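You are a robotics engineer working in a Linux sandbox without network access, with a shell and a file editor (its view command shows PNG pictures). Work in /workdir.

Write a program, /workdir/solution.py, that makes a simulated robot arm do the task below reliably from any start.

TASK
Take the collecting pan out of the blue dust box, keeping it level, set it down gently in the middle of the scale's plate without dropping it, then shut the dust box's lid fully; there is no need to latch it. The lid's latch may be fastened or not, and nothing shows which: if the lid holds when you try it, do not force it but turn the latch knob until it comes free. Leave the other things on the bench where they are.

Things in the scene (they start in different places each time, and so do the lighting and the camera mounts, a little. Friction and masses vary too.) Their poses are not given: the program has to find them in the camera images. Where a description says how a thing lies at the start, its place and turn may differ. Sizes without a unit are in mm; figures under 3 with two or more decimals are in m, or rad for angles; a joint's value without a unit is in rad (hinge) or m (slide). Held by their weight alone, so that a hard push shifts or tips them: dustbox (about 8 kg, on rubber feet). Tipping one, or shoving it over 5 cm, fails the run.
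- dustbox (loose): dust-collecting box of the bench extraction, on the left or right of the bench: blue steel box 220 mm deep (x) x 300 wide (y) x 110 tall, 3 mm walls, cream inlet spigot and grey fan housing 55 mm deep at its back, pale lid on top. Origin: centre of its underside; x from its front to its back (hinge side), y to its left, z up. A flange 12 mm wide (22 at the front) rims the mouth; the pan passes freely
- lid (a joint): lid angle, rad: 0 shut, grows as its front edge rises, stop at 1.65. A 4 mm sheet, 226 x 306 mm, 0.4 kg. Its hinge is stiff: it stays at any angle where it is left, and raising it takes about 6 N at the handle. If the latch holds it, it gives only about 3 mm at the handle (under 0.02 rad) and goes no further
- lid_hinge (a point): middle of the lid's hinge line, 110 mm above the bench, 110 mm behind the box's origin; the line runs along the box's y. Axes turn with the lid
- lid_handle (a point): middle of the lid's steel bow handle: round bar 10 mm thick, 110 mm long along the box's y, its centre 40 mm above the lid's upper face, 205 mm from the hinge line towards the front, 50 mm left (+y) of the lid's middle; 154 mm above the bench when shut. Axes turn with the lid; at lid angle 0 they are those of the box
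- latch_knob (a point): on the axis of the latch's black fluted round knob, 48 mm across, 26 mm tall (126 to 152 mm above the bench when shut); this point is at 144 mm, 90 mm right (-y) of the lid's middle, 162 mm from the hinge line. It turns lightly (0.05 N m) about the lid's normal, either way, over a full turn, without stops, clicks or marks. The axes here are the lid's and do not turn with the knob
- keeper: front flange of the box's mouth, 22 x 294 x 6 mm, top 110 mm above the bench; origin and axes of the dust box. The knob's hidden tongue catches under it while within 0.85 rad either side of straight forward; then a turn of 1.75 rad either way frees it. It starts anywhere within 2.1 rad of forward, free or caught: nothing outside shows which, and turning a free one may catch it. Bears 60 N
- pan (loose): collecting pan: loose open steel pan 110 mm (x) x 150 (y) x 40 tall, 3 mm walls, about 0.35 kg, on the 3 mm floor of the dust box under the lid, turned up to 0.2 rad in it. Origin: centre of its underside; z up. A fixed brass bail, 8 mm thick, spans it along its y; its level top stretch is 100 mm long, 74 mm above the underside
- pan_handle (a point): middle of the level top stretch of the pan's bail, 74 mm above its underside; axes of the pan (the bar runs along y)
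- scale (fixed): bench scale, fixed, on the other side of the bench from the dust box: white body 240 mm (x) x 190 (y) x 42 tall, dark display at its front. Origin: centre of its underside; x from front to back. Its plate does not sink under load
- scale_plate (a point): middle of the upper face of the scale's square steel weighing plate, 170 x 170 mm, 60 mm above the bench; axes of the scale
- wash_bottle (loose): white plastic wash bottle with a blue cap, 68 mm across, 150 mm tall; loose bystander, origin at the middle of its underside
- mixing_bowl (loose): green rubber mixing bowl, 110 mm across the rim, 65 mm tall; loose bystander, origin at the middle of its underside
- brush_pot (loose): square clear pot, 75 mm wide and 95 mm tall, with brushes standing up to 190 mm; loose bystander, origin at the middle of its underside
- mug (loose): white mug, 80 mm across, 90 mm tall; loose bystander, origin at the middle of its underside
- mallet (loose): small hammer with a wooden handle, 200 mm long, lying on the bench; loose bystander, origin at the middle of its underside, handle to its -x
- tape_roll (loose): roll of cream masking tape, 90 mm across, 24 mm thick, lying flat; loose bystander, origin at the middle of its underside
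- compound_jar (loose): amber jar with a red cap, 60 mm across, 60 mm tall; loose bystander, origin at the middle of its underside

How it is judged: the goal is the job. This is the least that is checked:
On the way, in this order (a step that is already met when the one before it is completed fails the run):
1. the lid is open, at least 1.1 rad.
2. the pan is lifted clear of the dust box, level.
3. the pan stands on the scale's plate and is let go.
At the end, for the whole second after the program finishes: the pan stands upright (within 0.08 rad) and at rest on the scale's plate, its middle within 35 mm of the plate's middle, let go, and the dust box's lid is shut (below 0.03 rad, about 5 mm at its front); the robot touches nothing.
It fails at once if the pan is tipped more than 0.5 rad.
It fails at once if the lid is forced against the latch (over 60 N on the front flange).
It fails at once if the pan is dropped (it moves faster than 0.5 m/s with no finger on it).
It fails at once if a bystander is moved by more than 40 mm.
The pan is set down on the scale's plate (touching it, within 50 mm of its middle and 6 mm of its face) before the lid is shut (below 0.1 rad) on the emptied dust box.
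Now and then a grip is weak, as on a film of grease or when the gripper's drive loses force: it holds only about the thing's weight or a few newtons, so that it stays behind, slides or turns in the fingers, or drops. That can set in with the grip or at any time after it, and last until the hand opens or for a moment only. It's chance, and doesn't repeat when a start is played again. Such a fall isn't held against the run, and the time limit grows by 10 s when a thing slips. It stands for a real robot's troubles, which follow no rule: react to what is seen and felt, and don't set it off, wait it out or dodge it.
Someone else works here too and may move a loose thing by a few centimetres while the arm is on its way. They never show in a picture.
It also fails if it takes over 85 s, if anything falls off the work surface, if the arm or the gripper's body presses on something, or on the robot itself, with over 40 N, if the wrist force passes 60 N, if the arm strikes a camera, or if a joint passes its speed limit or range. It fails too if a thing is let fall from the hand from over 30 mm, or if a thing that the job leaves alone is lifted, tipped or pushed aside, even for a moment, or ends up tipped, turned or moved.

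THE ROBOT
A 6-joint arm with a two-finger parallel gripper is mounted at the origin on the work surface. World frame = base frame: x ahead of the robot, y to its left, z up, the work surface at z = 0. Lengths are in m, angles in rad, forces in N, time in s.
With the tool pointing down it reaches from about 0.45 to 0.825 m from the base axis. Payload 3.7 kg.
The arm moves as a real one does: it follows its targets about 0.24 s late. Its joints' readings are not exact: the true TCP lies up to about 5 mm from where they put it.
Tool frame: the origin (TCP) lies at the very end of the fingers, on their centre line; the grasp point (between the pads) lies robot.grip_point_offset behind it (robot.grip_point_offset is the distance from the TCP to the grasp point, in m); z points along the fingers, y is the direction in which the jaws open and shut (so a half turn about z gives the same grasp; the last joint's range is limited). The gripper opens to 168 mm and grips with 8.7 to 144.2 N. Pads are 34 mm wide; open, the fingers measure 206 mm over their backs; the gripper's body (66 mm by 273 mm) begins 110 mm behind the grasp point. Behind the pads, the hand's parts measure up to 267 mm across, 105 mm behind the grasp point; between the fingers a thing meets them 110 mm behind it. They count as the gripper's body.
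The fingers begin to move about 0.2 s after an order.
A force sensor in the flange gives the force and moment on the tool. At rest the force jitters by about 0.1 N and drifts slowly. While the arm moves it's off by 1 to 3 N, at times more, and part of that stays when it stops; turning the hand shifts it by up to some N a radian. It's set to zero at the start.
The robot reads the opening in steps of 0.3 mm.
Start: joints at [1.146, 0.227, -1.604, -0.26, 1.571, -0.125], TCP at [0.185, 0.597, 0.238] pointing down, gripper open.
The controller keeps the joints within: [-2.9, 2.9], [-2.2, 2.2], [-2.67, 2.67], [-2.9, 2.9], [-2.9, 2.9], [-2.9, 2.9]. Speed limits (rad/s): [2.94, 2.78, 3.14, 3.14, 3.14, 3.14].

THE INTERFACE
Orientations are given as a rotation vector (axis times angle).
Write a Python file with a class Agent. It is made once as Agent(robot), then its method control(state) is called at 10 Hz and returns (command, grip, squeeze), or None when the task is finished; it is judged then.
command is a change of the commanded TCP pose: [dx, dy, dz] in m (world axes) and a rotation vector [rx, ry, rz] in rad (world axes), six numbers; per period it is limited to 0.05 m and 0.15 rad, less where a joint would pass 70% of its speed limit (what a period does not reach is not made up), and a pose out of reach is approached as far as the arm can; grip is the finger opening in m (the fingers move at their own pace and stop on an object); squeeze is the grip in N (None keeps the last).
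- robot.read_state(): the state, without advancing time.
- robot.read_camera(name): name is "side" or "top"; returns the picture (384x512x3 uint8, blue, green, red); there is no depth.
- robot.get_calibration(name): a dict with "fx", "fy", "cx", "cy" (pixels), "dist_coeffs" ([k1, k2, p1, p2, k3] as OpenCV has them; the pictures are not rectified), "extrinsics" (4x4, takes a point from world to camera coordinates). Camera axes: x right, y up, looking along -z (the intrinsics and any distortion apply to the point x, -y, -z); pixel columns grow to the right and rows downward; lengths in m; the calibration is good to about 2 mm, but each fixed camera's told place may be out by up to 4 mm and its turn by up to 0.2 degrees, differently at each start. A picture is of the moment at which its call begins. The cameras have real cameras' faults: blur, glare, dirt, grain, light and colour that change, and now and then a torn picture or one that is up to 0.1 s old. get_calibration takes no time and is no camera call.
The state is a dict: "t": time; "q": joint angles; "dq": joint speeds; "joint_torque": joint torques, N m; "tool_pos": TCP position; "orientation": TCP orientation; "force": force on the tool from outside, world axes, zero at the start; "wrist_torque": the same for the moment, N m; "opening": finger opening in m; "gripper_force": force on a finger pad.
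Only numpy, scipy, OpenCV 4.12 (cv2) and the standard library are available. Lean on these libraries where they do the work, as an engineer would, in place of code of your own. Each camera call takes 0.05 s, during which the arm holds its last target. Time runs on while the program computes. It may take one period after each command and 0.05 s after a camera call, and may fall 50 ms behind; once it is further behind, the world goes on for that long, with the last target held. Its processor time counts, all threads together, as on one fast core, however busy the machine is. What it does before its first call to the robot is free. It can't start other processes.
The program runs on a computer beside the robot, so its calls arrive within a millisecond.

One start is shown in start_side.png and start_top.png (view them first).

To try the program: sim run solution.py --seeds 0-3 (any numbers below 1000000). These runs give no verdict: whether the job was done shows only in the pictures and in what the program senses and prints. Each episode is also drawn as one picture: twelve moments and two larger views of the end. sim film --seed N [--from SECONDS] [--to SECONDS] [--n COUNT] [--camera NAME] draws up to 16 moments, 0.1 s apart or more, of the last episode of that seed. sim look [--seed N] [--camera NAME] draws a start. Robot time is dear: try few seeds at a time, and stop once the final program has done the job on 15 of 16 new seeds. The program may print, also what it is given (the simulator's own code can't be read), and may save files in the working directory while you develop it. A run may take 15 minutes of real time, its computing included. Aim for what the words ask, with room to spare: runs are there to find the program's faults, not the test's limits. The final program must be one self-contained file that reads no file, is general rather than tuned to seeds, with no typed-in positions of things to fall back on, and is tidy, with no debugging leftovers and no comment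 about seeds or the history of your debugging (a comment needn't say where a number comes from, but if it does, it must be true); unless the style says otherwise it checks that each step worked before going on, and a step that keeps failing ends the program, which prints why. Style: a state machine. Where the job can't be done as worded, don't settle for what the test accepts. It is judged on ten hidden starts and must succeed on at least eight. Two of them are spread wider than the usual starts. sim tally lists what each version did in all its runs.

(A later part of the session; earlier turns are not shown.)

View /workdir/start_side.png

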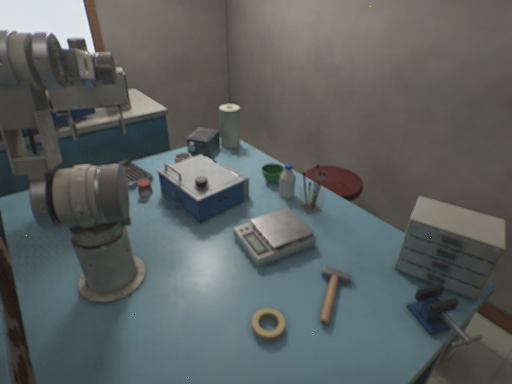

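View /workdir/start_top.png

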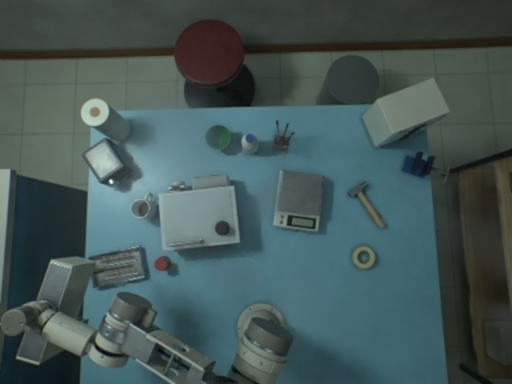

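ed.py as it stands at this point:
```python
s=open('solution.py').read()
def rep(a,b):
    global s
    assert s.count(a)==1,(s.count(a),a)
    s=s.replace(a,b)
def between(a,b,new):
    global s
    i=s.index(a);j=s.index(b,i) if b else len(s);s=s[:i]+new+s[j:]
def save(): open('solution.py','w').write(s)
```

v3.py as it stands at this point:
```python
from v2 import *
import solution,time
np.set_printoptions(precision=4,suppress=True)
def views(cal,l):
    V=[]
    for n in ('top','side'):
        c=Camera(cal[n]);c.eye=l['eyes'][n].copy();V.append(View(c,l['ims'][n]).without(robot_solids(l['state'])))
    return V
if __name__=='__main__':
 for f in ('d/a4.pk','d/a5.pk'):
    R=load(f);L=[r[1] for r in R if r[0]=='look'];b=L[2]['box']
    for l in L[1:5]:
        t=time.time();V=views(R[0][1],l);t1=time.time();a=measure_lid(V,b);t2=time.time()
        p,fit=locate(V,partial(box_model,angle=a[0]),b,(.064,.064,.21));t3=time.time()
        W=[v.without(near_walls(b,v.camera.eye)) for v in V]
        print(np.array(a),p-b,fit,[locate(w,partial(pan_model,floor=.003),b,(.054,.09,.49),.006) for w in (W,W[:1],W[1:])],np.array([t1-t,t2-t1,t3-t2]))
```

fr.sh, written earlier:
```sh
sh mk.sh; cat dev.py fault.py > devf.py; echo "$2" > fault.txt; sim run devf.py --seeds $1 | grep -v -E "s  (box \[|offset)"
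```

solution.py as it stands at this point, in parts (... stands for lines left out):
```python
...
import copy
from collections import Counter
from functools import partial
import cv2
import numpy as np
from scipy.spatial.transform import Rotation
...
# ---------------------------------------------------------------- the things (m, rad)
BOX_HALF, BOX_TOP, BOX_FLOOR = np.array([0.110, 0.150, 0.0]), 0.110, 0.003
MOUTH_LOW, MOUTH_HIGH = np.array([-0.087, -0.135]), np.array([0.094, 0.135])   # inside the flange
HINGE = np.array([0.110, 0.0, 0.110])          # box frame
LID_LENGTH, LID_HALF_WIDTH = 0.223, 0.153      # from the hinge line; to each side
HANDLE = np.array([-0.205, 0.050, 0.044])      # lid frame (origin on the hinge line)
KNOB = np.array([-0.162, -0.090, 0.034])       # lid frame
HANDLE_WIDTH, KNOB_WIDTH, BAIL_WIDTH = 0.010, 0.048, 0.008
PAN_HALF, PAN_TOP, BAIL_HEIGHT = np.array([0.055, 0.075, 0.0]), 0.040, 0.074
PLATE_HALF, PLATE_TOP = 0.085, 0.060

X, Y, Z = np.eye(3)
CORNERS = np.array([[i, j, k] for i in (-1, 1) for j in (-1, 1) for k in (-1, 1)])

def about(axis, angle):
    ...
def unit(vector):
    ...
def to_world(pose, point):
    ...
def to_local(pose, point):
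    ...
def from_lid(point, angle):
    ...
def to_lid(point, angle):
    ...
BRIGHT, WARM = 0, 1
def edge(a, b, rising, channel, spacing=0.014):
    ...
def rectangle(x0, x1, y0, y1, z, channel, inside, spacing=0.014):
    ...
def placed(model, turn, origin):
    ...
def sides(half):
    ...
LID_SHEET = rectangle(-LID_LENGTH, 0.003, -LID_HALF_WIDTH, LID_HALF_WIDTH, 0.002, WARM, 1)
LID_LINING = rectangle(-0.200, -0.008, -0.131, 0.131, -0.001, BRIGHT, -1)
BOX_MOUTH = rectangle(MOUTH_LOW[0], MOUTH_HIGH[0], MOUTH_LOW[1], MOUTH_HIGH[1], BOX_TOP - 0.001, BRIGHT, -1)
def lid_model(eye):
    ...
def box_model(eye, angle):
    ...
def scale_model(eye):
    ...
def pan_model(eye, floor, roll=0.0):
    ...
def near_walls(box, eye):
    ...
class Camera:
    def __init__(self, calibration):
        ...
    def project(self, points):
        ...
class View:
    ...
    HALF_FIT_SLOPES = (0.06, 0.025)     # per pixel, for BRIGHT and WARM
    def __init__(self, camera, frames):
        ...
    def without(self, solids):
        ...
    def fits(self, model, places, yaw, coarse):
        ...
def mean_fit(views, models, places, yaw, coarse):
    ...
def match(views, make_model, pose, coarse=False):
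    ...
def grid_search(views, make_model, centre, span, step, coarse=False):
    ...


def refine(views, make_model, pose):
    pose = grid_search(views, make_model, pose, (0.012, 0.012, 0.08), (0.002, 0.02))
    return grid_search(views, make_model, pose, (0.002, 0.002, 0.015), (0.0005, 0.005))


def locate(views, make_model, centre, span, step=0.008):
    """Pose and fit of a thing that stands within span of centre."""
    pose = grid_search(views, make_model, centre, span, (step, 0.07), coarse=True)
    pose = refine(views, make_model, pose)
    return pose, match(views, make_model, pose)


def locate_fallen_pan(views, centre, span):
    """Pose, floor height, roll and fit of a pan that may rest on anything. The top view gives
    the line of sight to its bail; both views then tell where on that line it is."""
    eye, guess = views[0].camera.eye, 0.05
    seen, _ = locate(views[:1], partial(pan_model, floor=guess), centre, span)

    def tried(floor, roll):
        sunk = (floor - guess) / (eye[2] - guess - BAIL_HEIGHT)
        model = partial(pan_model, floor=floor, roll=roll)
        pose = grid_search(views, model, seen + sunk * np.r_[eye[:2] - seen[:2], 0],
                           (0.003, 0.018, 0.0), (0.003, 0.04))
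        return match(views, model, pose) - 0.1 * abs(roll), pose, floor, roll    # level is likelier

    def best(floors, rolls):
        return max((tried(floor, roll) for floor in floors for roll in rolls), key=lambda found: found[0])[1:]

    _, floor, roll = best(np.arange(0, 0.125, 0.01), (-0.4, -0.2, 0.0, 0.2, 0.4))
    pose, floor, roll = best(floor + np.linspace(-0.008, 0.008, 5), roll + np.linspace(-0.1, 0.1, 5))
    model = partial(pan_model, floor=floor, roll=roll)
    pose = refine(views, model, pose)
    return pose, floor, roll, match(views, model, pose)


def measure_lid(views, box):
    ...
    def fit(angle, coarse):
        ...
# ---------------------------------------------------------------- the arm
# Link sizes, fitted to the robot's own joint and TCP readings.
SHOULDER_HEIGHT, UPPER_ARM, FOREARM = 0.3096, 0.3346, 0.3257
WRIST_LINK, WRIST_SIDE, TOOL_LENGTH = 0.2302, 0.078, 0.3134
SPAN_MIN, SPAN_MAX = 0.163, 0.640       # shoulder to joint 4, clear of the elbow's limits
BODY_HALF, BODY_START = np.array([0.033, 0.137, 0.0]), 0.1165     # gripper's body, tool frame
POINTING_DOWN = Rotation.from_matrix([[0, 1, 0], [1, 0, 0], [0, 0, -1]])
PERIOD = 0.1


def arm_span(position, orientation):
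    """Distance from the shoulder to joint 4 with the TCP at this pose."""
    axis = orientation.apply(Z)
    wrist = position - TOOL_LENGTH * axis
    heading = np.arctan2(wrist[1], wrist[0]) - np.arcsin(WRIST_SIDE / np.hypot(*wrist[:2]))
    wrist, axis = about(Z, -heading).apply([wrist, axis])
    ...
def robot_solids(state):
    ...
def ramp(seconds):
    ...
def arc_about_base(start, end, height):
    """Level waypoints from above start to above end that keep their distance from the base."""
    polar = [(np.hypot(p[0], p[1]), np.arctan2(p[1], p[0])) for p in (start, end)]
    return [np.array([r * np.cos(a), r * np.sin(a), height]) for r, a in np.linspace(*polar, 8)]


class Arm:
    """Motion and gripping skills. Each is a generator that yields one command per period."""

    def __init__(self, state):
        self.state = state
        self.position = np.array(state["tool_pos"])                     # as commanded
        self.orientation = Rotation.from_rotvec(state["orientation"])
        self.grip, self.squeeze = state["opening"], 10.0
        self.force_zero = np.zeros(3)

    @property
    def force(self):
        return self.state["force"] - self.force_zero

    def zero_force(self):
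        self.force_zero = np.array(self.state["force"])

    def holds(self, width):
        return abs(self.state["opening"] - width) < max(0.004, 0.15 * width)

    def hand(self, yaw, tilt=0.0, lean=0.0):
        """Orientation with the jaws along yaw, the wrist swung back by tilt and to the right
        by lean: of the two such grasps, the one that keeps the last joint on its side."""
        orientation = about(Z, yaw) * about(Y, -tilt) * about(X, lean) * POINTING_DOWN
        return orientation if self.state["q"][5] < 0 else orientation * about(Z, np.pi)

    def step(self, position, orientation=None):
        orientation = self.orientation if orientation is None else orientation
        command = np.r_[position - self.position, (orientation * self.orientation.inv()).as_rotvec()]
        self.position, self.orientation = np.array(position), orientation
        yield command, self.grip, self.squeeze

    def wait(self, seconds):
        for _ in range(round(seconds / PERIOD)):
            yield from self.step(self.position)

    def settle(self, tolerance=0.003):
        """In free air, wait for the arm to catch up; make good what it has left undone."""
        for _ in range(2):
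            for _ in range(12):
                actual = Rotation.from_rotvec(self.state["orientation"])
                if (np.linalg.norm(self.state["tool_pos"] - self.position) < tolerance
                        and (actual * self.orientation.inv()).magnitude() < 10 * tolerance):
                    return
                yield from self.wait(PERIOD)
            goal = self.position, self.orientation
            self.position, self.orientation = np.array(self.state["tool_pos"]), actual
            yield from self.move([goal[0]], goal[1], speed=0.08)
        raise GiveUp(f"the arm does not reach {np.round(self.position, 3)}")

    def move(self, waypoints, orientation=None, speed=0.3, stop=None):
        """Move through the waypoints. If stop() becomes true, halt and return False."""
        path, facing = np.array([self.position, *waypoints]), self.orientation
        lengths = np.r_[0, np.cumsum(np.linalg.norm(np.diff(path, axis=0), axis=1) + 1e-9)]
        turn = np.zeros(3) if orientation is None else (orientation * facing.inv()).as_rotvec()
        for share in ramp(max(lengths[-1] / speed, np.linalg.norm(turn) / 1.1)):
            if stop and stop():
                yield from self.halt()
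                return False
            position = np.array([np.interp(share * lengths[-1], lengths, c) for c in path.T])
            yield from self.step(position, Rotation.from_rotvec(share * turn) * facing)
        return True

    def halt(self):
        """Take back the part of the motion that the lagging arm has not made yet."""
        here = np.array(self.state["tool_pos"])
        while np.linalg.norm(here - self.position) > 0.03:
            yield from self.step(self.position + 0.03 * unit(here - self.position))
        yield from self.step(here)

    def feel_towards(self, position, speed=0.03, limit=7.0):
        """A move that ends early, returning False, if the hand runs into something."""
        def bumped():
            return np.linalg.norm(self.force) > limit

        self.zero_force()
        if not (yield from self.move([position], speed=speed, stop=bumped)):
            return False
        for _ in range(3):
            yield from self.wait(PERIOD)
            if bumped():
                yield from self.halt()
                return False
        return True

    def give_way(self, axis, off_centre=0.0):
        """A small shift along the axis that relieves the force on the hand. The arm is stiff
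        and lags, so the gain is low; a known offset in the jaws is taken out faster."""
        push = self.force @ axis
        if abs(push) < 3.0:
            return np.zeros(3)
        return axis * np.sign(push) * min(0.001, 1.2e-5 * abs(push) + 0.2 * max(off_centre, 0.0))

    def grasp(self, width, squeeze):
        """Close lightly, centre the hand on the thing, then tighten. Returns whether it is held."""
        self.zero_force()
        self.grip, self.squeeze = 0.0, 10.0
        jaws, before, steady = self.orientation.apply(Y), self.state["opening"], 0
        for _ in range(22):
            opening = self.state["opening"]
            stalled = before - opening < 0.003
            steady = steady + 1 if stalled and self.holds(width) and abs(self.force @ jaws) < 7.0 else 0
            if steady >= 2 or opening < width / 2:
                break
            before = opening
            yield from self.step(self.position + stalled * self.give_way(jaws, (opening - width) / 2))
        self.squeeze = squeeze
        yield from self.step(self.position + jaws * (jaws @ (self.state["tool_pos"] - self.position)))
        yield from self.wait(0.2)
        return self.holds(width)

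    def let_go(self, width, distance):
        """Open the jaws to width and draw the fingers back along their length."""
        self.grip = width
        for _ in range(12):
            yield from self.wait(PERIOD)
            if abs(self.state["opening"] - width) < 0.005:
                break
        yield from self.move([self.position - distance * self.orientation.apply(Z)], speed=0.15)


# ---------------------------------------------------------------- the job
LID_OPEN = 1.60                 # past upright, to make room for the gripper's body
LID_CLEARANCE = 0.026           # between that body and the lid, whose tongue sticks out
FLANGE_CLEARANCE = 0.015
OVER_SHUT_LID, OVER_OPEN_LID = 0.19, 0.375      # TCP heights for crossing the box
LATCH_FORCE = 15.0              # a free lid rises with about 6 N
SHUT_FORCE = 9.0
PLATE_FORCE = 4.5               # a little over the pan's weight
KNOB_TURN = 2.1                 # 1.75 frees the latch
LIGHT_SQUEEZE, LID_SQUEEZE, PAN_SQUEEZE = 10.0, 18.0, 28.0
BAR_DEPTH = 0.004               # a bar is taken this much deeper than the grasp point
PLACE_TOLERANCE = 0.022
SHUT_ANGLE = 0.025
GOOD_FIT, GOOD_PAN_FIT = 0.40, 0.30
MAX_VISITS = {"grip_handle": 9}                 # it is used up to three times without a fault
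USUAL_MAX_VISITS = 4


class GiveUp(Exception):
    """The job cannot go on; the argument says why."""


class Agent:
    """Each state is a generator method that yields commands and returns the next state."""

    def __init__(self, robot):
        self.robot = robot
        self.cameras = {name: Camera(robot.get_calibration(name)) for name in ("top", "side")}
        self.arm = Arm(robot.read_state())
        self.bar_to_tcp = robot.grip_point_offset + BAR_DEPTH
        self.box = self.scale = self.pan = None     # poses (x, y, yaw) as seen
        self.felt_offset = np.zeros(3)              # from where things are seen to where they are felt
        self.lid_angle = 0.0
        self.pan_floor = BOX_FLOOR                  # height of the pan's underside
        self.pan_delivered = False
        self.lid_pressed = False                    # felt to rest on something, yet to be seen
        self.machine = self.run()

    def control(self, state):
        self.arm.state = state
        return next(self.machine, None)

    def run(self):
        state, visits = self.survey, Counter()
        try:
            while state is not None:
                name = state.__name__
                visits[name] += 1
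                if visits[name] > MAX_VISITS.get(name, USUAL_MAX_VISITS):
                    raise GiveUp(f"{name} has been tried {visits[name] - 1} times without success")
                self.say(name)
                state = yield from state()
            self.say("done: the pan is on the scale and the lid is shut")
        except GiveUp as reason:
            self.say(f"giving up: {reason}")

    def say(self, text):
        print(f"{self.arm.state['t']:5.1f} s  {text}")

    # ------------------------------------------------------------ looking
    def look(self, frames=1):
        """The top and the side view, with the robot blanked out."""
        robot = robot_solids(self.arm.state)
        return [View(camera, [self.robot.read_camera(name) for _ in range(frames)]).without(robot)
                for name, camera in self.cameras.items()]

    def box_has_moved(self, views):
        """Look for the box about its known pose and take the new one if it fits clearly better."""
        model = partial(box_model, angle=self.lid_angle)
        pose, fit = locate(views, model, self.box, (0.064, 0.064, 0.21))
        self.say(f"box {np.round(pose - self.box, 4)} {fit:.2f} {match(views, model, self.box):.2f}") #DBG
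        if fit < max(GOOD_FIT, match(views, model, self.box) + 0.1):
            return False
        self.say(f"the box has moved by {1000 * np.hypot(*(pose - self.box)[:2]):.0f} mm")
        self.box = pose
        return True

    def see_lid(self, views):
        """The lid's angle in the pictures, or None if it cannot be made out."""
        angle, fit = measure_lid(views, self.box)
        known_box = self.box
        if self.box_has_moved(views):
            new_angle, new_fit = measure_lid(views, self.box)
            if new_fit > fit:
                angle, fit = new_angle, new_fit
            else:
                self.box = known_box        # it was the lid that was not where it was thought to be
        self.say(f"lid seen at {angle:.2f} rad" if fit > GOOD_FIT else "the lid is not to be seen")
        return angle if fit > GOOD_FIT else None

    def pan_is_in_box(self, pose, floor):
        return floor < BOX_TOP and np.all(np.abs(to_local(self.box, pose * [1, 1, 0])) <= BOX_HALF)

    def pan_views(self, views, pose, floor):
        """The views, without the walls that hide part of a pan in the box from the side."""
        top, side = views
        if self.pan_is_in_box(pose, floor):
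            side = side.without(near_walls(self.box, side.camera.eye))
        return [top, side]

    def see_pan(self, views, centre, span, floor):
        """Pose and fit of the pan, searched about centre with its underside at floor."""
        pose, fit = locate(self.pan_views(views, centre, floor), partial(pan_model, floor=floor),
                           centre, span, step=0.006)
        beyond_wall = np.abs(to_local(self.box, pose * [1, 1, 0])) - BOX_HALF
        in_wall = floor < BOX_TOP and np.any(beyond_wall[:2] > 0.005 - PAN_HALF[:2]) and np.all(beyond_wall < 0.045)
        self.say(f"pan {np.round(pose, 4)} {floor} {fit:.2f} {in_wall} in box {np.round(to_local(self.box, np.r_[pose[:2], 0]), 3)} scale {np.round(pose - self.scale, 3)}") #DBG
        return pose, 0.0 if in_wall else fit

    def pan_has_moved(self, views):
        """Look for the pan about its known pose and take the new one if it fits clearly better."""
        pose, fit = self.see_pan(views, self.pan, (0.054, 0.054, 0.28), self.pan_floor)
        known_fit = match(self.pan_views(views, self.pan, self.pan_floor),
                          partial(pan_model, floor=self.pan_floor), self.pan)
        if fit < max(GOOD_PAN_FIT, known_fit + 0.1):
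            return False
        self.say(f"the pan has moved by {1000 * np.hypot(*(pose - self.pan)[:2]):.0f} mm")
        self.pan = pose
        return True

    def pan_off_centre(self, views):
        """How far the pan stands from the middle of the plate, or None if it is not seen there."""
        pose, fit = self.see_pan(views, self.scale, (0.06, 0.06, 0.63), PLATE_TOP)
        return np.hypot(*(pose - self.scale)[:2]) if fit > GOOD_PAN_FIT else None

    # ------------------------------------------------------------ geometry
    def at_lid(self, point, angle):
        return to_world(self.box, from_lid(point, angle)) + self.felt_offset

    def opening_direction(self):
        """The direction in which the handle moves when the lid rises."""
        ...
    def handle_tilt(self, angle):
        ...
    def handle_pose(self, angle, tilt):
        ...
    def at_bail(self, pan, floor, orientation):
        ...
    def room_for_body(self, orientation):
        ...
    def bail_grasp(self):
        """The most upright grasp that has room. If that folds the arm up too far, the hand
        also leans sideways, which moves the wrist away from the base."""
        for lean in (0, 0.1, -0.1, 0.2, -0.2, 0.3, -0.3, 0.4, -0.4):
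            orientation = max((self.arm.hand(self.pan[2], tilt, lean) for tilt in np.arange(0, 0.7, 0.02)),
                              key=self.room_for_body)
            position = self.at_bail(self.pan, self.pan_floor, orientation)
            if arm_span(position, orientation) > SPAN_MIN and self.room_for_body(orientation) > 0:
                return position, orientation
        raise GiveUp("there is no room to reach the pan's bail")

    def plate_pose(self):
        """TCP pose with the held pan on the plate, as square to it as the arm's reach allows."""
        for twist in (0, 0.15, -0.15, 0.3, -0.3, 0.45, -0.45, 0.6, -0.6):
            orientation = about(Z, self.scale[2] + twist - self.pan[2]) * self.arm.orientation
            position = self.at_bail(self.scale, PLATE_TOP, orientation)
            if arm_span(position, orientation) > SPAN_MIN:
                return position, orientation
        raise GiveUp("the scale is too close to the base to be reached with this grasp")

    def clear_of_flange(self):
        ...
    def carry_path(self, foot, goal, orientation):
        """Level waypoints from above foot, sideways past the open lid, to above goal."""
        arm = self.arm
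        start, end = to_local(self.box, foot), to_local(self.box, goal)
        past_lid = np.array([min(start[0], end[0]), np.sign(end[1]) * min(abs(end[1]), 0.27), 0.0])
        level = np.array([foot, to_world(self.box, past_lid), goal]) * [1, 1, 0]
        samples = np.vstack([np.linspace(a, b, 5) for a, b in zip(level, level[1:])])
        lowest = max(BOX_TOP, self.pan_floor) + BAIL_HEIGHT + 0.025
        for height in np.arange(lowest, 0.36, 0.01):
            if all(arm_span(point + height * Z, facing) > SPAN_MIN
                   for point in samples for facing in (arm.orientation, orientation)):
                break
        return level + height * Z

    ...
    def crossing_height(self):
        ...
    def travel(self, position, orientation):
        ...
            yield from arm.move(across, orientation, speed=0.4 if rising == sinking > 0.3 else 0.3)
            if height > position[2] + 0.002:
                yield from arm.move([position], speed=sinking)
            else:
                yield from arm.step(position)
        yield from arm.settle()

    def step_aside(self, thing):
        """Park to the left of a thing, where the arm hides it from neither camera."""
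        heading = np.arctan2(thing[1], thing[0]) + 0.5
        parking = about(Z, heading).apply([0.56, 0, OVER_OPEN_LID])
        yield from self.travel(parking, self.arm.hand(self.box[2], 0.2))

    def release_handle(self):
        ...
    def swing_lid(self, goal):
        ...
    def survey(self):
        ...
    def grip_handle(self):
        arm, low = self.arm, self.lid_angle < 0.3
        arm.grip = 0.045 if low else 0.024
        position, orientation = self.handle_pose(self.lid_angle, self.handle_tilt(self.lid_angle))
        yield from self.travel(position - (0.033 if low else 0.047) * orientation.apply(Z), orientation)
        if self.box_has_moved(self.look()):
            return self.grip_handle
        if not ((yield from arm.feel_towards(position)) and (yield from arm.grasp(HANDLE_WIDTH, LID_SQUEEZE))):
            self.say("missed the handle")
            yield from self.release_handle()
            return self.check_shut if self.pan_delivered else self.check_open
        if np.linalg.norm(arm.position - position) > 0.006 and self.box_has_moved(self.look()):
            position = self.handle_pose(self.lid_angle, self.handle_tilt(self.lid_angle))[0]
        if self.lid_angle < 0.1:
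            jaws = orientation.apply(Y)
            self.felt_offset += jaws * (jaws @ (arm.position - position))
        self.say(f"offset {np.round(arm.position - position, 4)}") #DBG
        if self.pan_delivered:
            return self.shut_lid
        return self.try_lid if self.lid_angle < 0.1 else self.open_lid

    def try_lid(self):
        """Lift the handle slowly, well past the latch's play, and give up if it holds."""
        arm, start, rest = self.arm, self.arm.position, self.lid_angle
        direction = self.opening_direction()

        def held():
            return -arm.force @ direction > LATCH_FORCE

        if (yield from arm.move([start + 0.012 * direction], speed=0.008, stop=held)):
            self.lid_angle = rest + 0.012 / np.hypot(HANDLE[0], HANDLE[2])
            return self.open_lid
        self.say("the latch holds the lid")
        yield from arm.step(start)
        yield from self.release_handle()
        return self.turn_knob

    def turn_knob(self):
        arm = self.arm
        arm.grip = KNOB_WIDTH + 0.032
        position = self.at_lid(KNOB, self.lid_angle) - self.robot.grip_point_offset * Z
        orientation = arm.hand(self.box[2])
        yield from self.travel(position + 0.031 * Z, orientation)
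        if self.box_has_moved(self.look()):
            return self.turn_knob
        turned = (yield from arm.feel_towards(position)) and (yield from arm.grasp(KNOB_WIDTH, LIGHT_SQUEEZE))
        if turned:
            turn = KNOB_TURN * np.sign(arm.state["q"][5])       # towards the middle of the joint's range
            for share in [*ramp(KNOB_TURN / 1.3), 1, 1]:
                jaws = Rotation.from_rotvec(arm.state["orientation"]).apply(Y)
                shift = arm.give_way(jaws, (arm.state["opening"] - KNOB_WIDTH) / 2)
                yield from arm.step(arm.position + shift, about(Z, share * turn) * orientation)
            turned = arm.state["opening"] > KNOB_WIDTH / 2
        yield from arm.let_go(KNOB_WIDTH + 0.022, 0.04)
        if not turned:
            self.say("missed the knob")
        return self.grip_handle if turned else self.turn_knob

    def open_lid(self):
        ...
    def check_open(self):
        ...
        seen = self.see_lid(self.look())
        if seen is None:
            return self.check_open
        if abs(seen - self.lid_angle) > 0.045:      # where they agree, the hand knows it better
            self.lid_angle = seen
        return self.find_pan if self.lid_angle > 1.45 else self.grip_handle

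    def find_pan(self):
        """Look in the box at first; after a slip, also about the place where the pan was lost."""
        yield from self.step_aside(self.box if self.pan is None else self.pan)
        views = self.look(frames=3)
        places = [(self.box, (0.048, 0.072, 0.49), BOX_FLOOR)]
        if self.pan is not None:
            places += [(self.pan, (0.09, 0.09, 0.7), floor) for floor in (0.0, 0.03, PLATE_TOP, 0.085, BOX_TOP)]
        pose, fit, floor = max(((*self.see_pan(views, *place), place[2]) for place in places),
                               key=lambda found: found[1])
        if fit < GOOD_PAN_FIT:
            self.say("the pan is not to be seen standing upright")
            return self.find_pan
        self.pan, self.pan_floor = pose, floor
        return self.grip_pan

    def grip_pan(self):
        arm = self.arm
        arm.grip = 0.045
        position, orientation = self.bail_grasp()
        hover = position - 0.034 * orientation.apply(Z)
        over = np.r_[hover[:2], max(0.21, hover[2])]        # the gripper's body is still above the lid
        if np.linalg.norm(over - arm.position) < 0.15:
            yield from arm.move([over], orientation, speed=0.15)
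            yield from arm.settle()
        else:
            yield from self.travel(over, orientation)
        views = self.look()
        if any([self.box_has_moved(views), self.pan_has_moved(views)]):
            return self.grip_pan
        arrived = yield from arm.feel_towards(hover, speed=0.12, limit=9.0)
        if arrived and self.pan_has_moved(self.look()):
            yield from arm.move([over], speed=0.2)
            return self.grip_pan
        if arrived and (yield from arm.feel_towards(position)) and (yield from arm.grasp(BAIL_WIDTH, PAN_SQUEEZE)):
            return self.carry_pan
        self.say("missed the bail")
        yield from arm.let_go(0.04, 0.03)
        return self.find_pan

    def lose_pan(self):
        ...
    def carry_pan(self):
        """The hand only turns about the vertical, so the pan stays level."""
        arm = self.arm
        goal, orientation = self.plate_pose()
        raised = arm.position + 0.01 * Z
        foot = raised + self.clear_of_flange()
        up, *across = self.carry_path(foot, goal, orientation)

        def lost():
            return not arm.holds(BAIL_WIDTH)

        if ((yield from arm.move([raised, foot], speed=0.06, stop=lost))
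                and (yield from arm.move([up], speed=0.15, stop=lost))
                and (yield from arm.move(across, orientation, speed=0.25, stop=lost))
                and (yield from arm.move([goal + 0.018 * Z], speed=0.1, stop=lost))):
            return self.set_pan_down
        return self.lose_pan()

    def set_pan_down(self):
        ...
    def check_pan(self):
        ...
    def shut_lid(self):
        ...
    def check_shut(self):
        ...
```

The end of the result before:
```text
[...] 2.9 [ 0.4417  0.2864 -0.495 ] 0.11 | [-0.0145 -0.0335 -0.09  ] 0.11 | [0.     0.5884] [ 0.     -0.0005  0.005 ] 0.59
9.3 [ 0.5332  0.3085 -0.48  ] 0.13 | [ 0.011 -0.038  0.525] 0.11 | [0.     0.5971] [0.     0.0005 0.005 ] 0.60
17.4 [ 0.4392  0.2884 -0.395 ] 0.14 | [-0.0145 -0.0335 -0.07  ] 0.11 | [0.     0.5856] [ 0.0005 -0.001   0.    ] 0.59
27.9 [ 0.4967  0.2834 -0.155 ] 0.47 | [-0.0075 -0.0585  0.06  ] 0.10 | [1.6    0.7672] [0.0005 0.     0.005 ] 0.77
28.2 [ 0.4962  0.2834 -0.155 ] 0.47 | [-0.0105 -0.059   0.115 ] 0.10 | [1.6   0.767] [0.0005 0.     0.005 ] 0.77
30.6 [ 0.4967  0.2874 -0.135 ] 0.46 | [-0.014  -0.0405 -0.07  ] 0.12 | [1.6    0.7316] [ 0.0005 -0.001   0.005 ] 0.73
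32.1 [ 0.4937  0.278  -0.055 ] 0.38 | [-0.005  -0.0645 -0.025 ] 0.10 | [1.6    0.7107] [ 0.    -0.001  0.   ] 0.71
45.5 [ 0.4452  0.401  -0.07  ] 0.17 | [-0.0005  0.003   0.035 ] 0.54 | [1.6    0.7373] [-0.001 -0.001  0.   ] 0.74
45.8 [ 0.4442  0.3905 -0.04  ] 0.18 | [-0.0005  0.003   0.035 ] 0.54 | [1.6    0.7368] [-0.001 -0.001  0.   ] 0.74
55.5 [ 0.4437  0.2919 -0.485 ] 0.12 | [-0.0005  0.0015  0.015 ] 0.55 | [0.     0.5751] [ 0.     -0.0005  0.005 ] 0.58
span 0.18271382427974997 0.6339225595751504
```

```bash
cd /workdir; python3 - <<'E'
from ed import *
between("def locate(views","    pose = refine(views, make_model, pose)\n    return pose, match",'''def locate(views, make_model, centre, span, coarse=True):
    """Pose and fit of a thing that stands within span of centre. The coarse search is quicker,
    but blurs away thin parts."""
    pose = grid_search(views, make_model, centre, span, (0.008 if coarse else 0.004, 0.07), coarse)
''')
rep("partial(pan_model, floor=guess), centre, span)","partial(pan_model, floor=guess), centre, span, coarse=False)")
rep("0.40, 0.30","0.40, 0.35")
rep("        self.pan_floor = BOX_FLOOR                  # height of the pan's underside\n","        self.pan_floor, self.pan_roll = BOX_FLOOR, 0.0      # as in pan_model\n")
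between("    def see_pan(","    # ------------------------------------------------------------ geometry",'''    def see_pan(self, views, centre, span, floor, roll=0.0):
        """Pose and fit of the pan, searched about centre with its underside at floor."""
        pose, fit = locate(self.pan_views(views, centre, floor), partial(pan_model, floor=floor, roll=roll),
                           centre, span, coarse=False)
        self.say(f"pan {np.round(pose, 4)} {floor} {fit:.2f} in box {np.round(to_local(self.box, np.r_[pose[:2], 0]), 3)} scale {np.round(pose - self.scale, 3)}") #DBG
        return pose, fit

    def pan_has_moved(self, views):
        """Look for the pan about its known pose and take the new one if it fits clearly better.
        The hand hides much of it, so a poorer fit than usual will do."""
        pose, fit = self.see_pan(views, self.pan, (0.052, 0.052, 0.28), self.pan_floor, self.pan_roll)
        known_fit = match(self.pan_views(views, self.pan, self.pan_floor),
                          partial(pan_model, floor=self.pan_floor, roll=self.pan_roll), self.pan)
        if fit < max(0.85 * GOOD_PAN_FIT, known_fit + 0.1):
            return False
        self.say(f"the pan has moved by {1000 * np.hypot(*(pose - self.pan)[:2]):.0f} mm")
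        self.pan = pose
        return True

    def pan_off_centre(self, views):
        """How far the pan stands from the middle of the plate, or None if it is not seen there."""
        pose, fit = self.see_pan(views, self.scale, (0.052, 0.052, 0.63), PLATE_TOP)
        return np.hypot(*(pose - self.scale)[:2]) if fit > GOOD_PAN_FIT else None

''')
rep('''        for lean in (0, 0.1, -0.1, 0.2, -0.2, 0.3, -0.3, 0.4, -0.4):
            orientation = max((self.arm.hand(self.pan[2], tilt, lean) for tilt in np.arange(0, 0.7, 0.02)),
                              key=self.room_for_body)
''','''        for lean in (0, 0.1, -0.1, 0.2, -0.2, 0.3, -0.3, 0.4, -0.4):
            orientation = max((self.arm.hand(self.pan[2], tilt, lean + self.pan_roll)
                               for tilt in np.arange(0, 0.7, 0.02)), key=self.room_for_body)
''')
rep('''"""TCP pose with the held pan on the plate, as square to it as the arm's reach allows."""
''','''"""TCP pose with the held pan level on the plate, as square to it as the reach allows."""
        in_level_pan = about(X, -self.pan_roll) * about(Z, -self.pan[2]) * self.arm.orientation
''')
rep("about(Z, self.scale[2] + twist - self.pan[2]) * self.arm.orientation","about(Z, self.scale[2] + twist) * in_level_pan")
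rep('''        past_lid = np.array([min(start[0], end[0]), np.sign(end[1]) * min(abs(end[1]), 0.27), 0.0])
''','''        side = np.sign(end[1])
        past_lid = np.array([min(start[0], end[0]), side * min(abs(end[1]), max(0.27, side * start[1])), 0.0])
''')
rep("max(BOX_TOP, self.pan_floor) + BAIL_HEIGHT + 0.025","max(BOX_TOP, self.pan_floor) + BAIL_HEIGHT + 0.025 + PAN_HALF[1] * abs(self.pan_roll)")
between("    def step_aside(","        parking =",'''    def step_aside(self, *things):
        """Park to the left of the things, where the arm hides them from neither camera."""
        heading = max(np.arctan2(thing[1], thing[0]) for thing in things) + 0.5
''')
between("    def find_pan(","    def grip_pan",'''    def find_pan(self):
        """Look in the box; after a slip also on the plate, and then all about where it was lost."""
        if self.pan is None:
            yield from self.step_aside(self.box)
        else:
            yield from self.step_aside(self.box, self.pan)
        views = self.look(frames=3)
        self.box_has_moved(views)
        places = [(self.box, (0.044, 0.064, 0.49), BOX_FLOOR), (self.scale, (0.044, 0.044, 0.7), PLATE_TOP)]
        for centre, span, floor in places[:1 if self.pan is None else 2]:
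            pose, fit = self.see_pan(views, centre, span, floor)
            if fit > GOOD_PAN_FIT + 0.03 * (self.pan is not None):
                self.pan, self.pan_floor, self.pan_roll = pose, floor, 0.0
                return self.grip_pan
        if self.pan is not None:
            pose, floor, roll, fit = locate_fallen_pan(views, self.pan, (0.11, 0.16, 0.63))
            self.say(f"fallen {np.round(pose, 3)} {floor:.3f} {roll:.2f} {fit:.2f}") #DBG
            if fit > GOOD_PAN_FIT:
                self.pan, self.pan_floor, self.pan_roll = pose, floor, roll
                return self.grip_pan
        self.say("the pan is not to be seen standing on its underside")
        return self.find_pan

''')
rep("speed=0.12, limit=9.0","speed=0.1, limit=9.0")
rep('''        """The hand only turns about the vertical, so the pan stays level."""''','''        """The hand turns only about the vertical, or to level a pan that was leaning."""''')
rep('''        def lost():
            return not arm.holds(BAIL_WIDTH)
''','''        def lost():
            if arm.grip_is_weak() and arm.squeeze == PAN_SQUEEZE:
                self.say("the grip is weakening: squeezing harder")
                arm.squeeze = 3 * PAN_SQUEEZE
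            return not arm.holds(BAIL_WIDTH)
''')
rep("    def hand(self",'''    def grip_is_weak(self):
        return self.state["gripper_force"] < 0.75 * self.squeeze

    def hand(self''')
rep("Returns whether it is held.","Returns whether it is held\n        with the force asked for.")
rep("        return self.holds(width)\n","        return self.holds(width) and not self.grip_is_weak()\n")
rep('self.say("missed the bail")','self.say("no firm hold on the bail")')
rep('self.say("missed the handle")','self.say("no firm hold on the handle")')
rep('self.say("missed the knob")','self.say("no firm hold on the knob")')
rep('''            self.felt_offset += jaws * (jaws @ (arm.position - position))
''','''            self.felt_offset += jaws * (jaws @ (arm.position - position))
        else:
            self.lid_angle += self.opening_direction() @ (arm.position - position) / HANDLE_RADIUS
''')
rep("np.hypot(HANDLE[0], HANDLE[2])","HANDLE_RADIUS")
rep("HANDLE_WIDTH, KNOB_WIDTH, BAIL_WIDTH =","HANDLE_RADIUS = np.hypot(HANDLE[0], HANDLE[2])\nHANDLE_WIDTH, KNOB_WIDTH, BAIL_WIDTH =")
rep("GOOD_PAN_FIT + 0.03 * (self.pan is not None)","GOOD_PAN_FIT")
save()
E
cat > v7.py <<'E'
from v3 import *
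import sys,glob,os
fs=sorted(glob.glob('d/r*.pk'),key=os.path.getmtime)
for f in fs[-6:]:
    R=load(f);print(f);cur=None
    for r in R:
        if r[0]=='say' and ' ' not in r[2]:cur=r[2]
        if r[0]=='look' and cur=='find_pan' and r[1]['pan'] is not None:
            l=r[1];V=views(R[0][1],l);b=l['box']
            W=[V[0],V[1].without(near_walls(b,V[1].camera.eye))]
            p,fit=locate(W,partial(pan_model,floor=.003),b,(.044,.064,.49),False)
            p,f2=locate(V,partial(pan_model,floor=.06),l['scale'],(.044,.044,.7),False)
            t=time.time();g=locate_fallen_pan(V,l['pan'],(.11,.16,.63))
            print('  %.1f'%l['state']['t'],'%.2f %.2f'%(fit,f2),'|',g[0],np.array(g[1:]),'%.2f s'%(time.time()-t))
E
python3 v7.py
```

```text
d/r1042.pk
  27.1 0.53 0.07 | [ 0.5212 -0.2237 -0.0795] [0.004  0.     0.5148] 1.16 s
d/r15397.pk
d/r3466.pk
  25.5 0.56 0.19 | [ 0.5436 -0.2088 -0.1925] [0.004 0.    0.525] 1.06 s
d/r5130.pk
  27.2 0.24 0.10 | [0.5639 0.0129 0.0871] [0.11  0.    0.542] 0.96 s
d/r17505.pk
  39.6 0.19 0.10 | [ 0.4456  0.0018 -0.0688] [ 0.026  -0.5     0.4399] 1.03 s
  40.6 0.18 0.11 | [ 0.4451  0.0013 -0.0738] [ 0.026  -0.5     0.4417] 1.64 s
  41.7 0.18 0.10 | [ 0.4451  0.0013 -0.0838] [ 0.026  -0.5     0.4417] 1.69 s
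d/r26803.pk
  23.8 0.51 0.09 | [ 0.572   0.2674 -0.0196] [0.03   0.     0.2828] 1.24 s
  40.6 0.12 0.53 | [ 0.5048 -0.1941  0.11  ] [0.06   0.     0.5348] 1.63 s
```

```bash
cd /workdir; python3 - <<'E'
from ed import *
between("    eye, guess = views[0].camera.eye","    def tried",'''    eye = views[0].camera.eye
    seen, _, guess = max(((*locate(views[:1], partial(pan_model, floor=guess), centre, span, coarse=False), guess)
                          for guess in (0.02, 0.1)), key=lambda found: found[1])

''')
rep("tilt=0.0, lean=0.0):","tilt=0.0, lean=0.0, roll=0.0):")
between('''        """Orientation with the jaws along yaw''',"        return orientation if self.state",'''        """Orientation for a bar that lies across yaw and slopes by roll, with the wrist swung
        back by tilt and to the right by lean. Of the two such grasps it is the one that keeps
        the last joint on its side."""
        orientation = about(Z, yaw) * about(X, roll) * about(Y, -tilt) * about(X, lean) * POINTING_DOWN
''')
rep("lean + self.pan_roll)","lean, self.pan_roll)")
between("    def grasp(self","        self.zero_force()",'''    def grasp(self, width, squeeze):
        """Take hold of a thing of this width, afresh if the grip feels weak. Returns whether
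        it is held firmly."""
        yield from self.close_on(width, squeeze)
        if self.holds(width) and self.grip_is_weak():
            yield from self.open_to(width + 0.014)
            yield from self.close_on(width, squeeze)
        return self.holds(width) and not self.grip_is_weak()

    def close_on(self, width, squeeze):
        """Close lightly, centre the hand on the thing, then tighten."""
''')
between("        return self.holds(width) and not self.grip_is_weak()\n\n    def let_go","        yield from self.move([self.position - distance",'''
    def open_to(self, width):
        self.grip = width
        for _ in range(12):
            yield from self.wait(PERIOD)
            if abs(self.state["opening"] - width) < 0.005:
                break

    def let_go(self, width, distance):
        """Open the jaws to width and draw the fingers back along their length."""
        yield from self.open_to(width)
''')
rep("if arm.grip_is_weak() and arm.squeeze == PAN_SQUEEZE:","if arm.holds(BAIL_WIDTH) and arm.grip_is_weak() and arm.squeeze == PAN_SQUEEZE:")
rep("self.grip, self.squeeze = 0.0, 10.0","self.grip, self.squeeze = 0.0, LIGHT_SQUEEZE")
rep('state["opening"], 10.0','state["opening"], LIGHT_SQUEEZE')
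rep("LIGHT_SQUEEZE, LID_SQUEEZE, PAN_SQUEEZE = 10.0, 18.0, 28.0","LID_SQUEEZE, PAN_SQUEEZE = 18.0, 28.0")
rep("PERIOD = 0.1\n","PERIOD = 0.1\nLIGHT_SQUEEZE = 10.0\n")
save()
E
python3 v7.py | tail -4; sh fr.sh 18 "rim" | sed -n '1,2p;/carry_pan/,$p'; sh fr.sh 19 "mid"| sed -n '1,2p;/carry_pan/,$p'
```

```text
  41.7 0.18 0.10 | [ 0.4453  0.0016 -0.0788] [ 0.026  -0.5     0.4417] 1.75 s
d/r26803.pk
  23.8 0.51 0.09 | [0.5715 0.2678 0.0004] [0.03   0.     0.2832] 1.71 s
  40.6 0.12 0.53 | [ 0.5053 -0.1941  0.115 ] [0.06   0.     0.5347] 1.72 s
seed 18: ran (54.41 s, 1.21 s of it while the program computed)
  peaks (forces smoothed over 0.04 s; joint_speed as a share of its limit): {'wrist_N': 22.77, 'joint_speed': 0.45}
     21.9 s  carry_pan
       INJECT rim
     24.1 s  the grip is weakening: squeezing harder
     25.0 s  the pan slipped out
     25.0 s  find_pan
     27.6 s  pan [ 0.5755  0.0815 -0.01  ] 0.003 0.16 in box [-0.005 -0.079  0.   ] scale [ 0.04   0.248 -0.07 ]
     27.6 s  pan [ 0.5385 -0.1975 -0.035 ] 0.06 0.10 in box [-0.013 -0.36   0.   ] scale [ 0.003 -0.031 -0.095]
     27.6 s  fallen [0.563 0.01  0.087] 0.114 0.00 0.55
     27.6 s  grip_pan
     30.8 s  pan [0.5637 0.0134 0.0921] 0.114 0.55 in box [-0.01  -0.148  0.   ] scale [0.028 0.18  0.032]
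     31.4 s  pan [0.5637 0.0134 0.0821] 0.114 0.54 in box [-0.01  -0.148  0.   ] scale [0.028 0.18  0.022]
     34.1 s  carry_pan
     36.5 s  set_pan_down
     39.1 s  check_pan
     42.2 s  pan [ 0.539  -0.1665  0.085 ] 0.06 0.58 in box [-0.016 -0.329  0.   ] scale [0.004 0.    0.025]
     42.2 s  grip_handle
     45.5 s  shut_lid
     51.6 s  gap -0.0041
     52.5 s  check_shut
     52.8 s  lid seen at 0.00 rad
     52.8 s  pan [ 0.539  -0.1655  0.095 ] 0.06 0.54 in box [-0.016 -0.328  0.   ] scale [0.004 0.001 0.035]
     52.8 s  done: the pan is on the scale and the lid is shut
seed 18 drawn, picture: /workdir/pics/film_33_18.png
1 run
seed 19: ran (46.42 s, 3.62 s of it while the program computed)
  peaks (forces smoothed over 0.04 s; joint_speed as a share of its limit): {'wrist_N': 24.42, 'joint_speed': 0.43}
     34.0 s  carry_pan
       INJECT mid
     36.9 s  the grip is weakening: squeezing harder
     37.8 s  the pan slipped out
     37.8 s  find_pan
     40.7 s  pan [ 0.4602  0.2647 -0.64  ] 0.003 0.09 in box [-0.05   0.053  0.   ] scale [-0.077  0.422 -0.69 ]
     40.7 s  pan [ 0.5297 -0.2103  0.065 ] 0.06 0.11 in box [ 0.067 -0.412  0.   ] scale [-0.008 -0.053  0.015]
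     40.7 s  fallen [ 0.45  -0.191  0.026] -0.004 0.00 0.22
     40.7 s  the pan is not to be seen standing on its underside
     40.7 s  find_pan
     42.4 s  pan [ 0.4602  0.2647 -0.64  ] 0.003 0.08 in box [-0.05   0.053  0.   ] scale [-0.077  0.422 -0.69 ]
     42.4 s  pan [ 0.5302 -0.2108  0.065 ] 0.06 0.11 in box [ 0.068 -0.413  0.   ] scale [-0.008 -0.053  0.015]
     42.4 s  fallen [ 0.45  -0.191  0.026] -0.004 0.00 0.22
     42.4 s  the pan is not to be seen standing on its underside
     42.4 s  find_pan
     43.9 s  pan [ 0.5427  0.2667 -0.16  ] 0.003 0.07 in box [0.032 0.064 0.   ] scale [ 0.005  0.424 -0.21 ]
     43.9 s  pan [ 0.5297 -0.2103  0.065 ] 0.06 0.12 in box [ 0.067 -0.412  0.   ] scale [-0.008 -0.053  0.015]
     43.9 s  fallen [ 0.45  -0.191  0.026] -0.004 0.00 0.22
     43.9 s  the pan is not to be seen standing on its underside
     43.9 s  giving up: find_pan has been tried 4 times without success
seed 19 drawn, picture: /workdir/pics/film_34_19.png
1 run
```

View /workdir/pics/film_34_19.png

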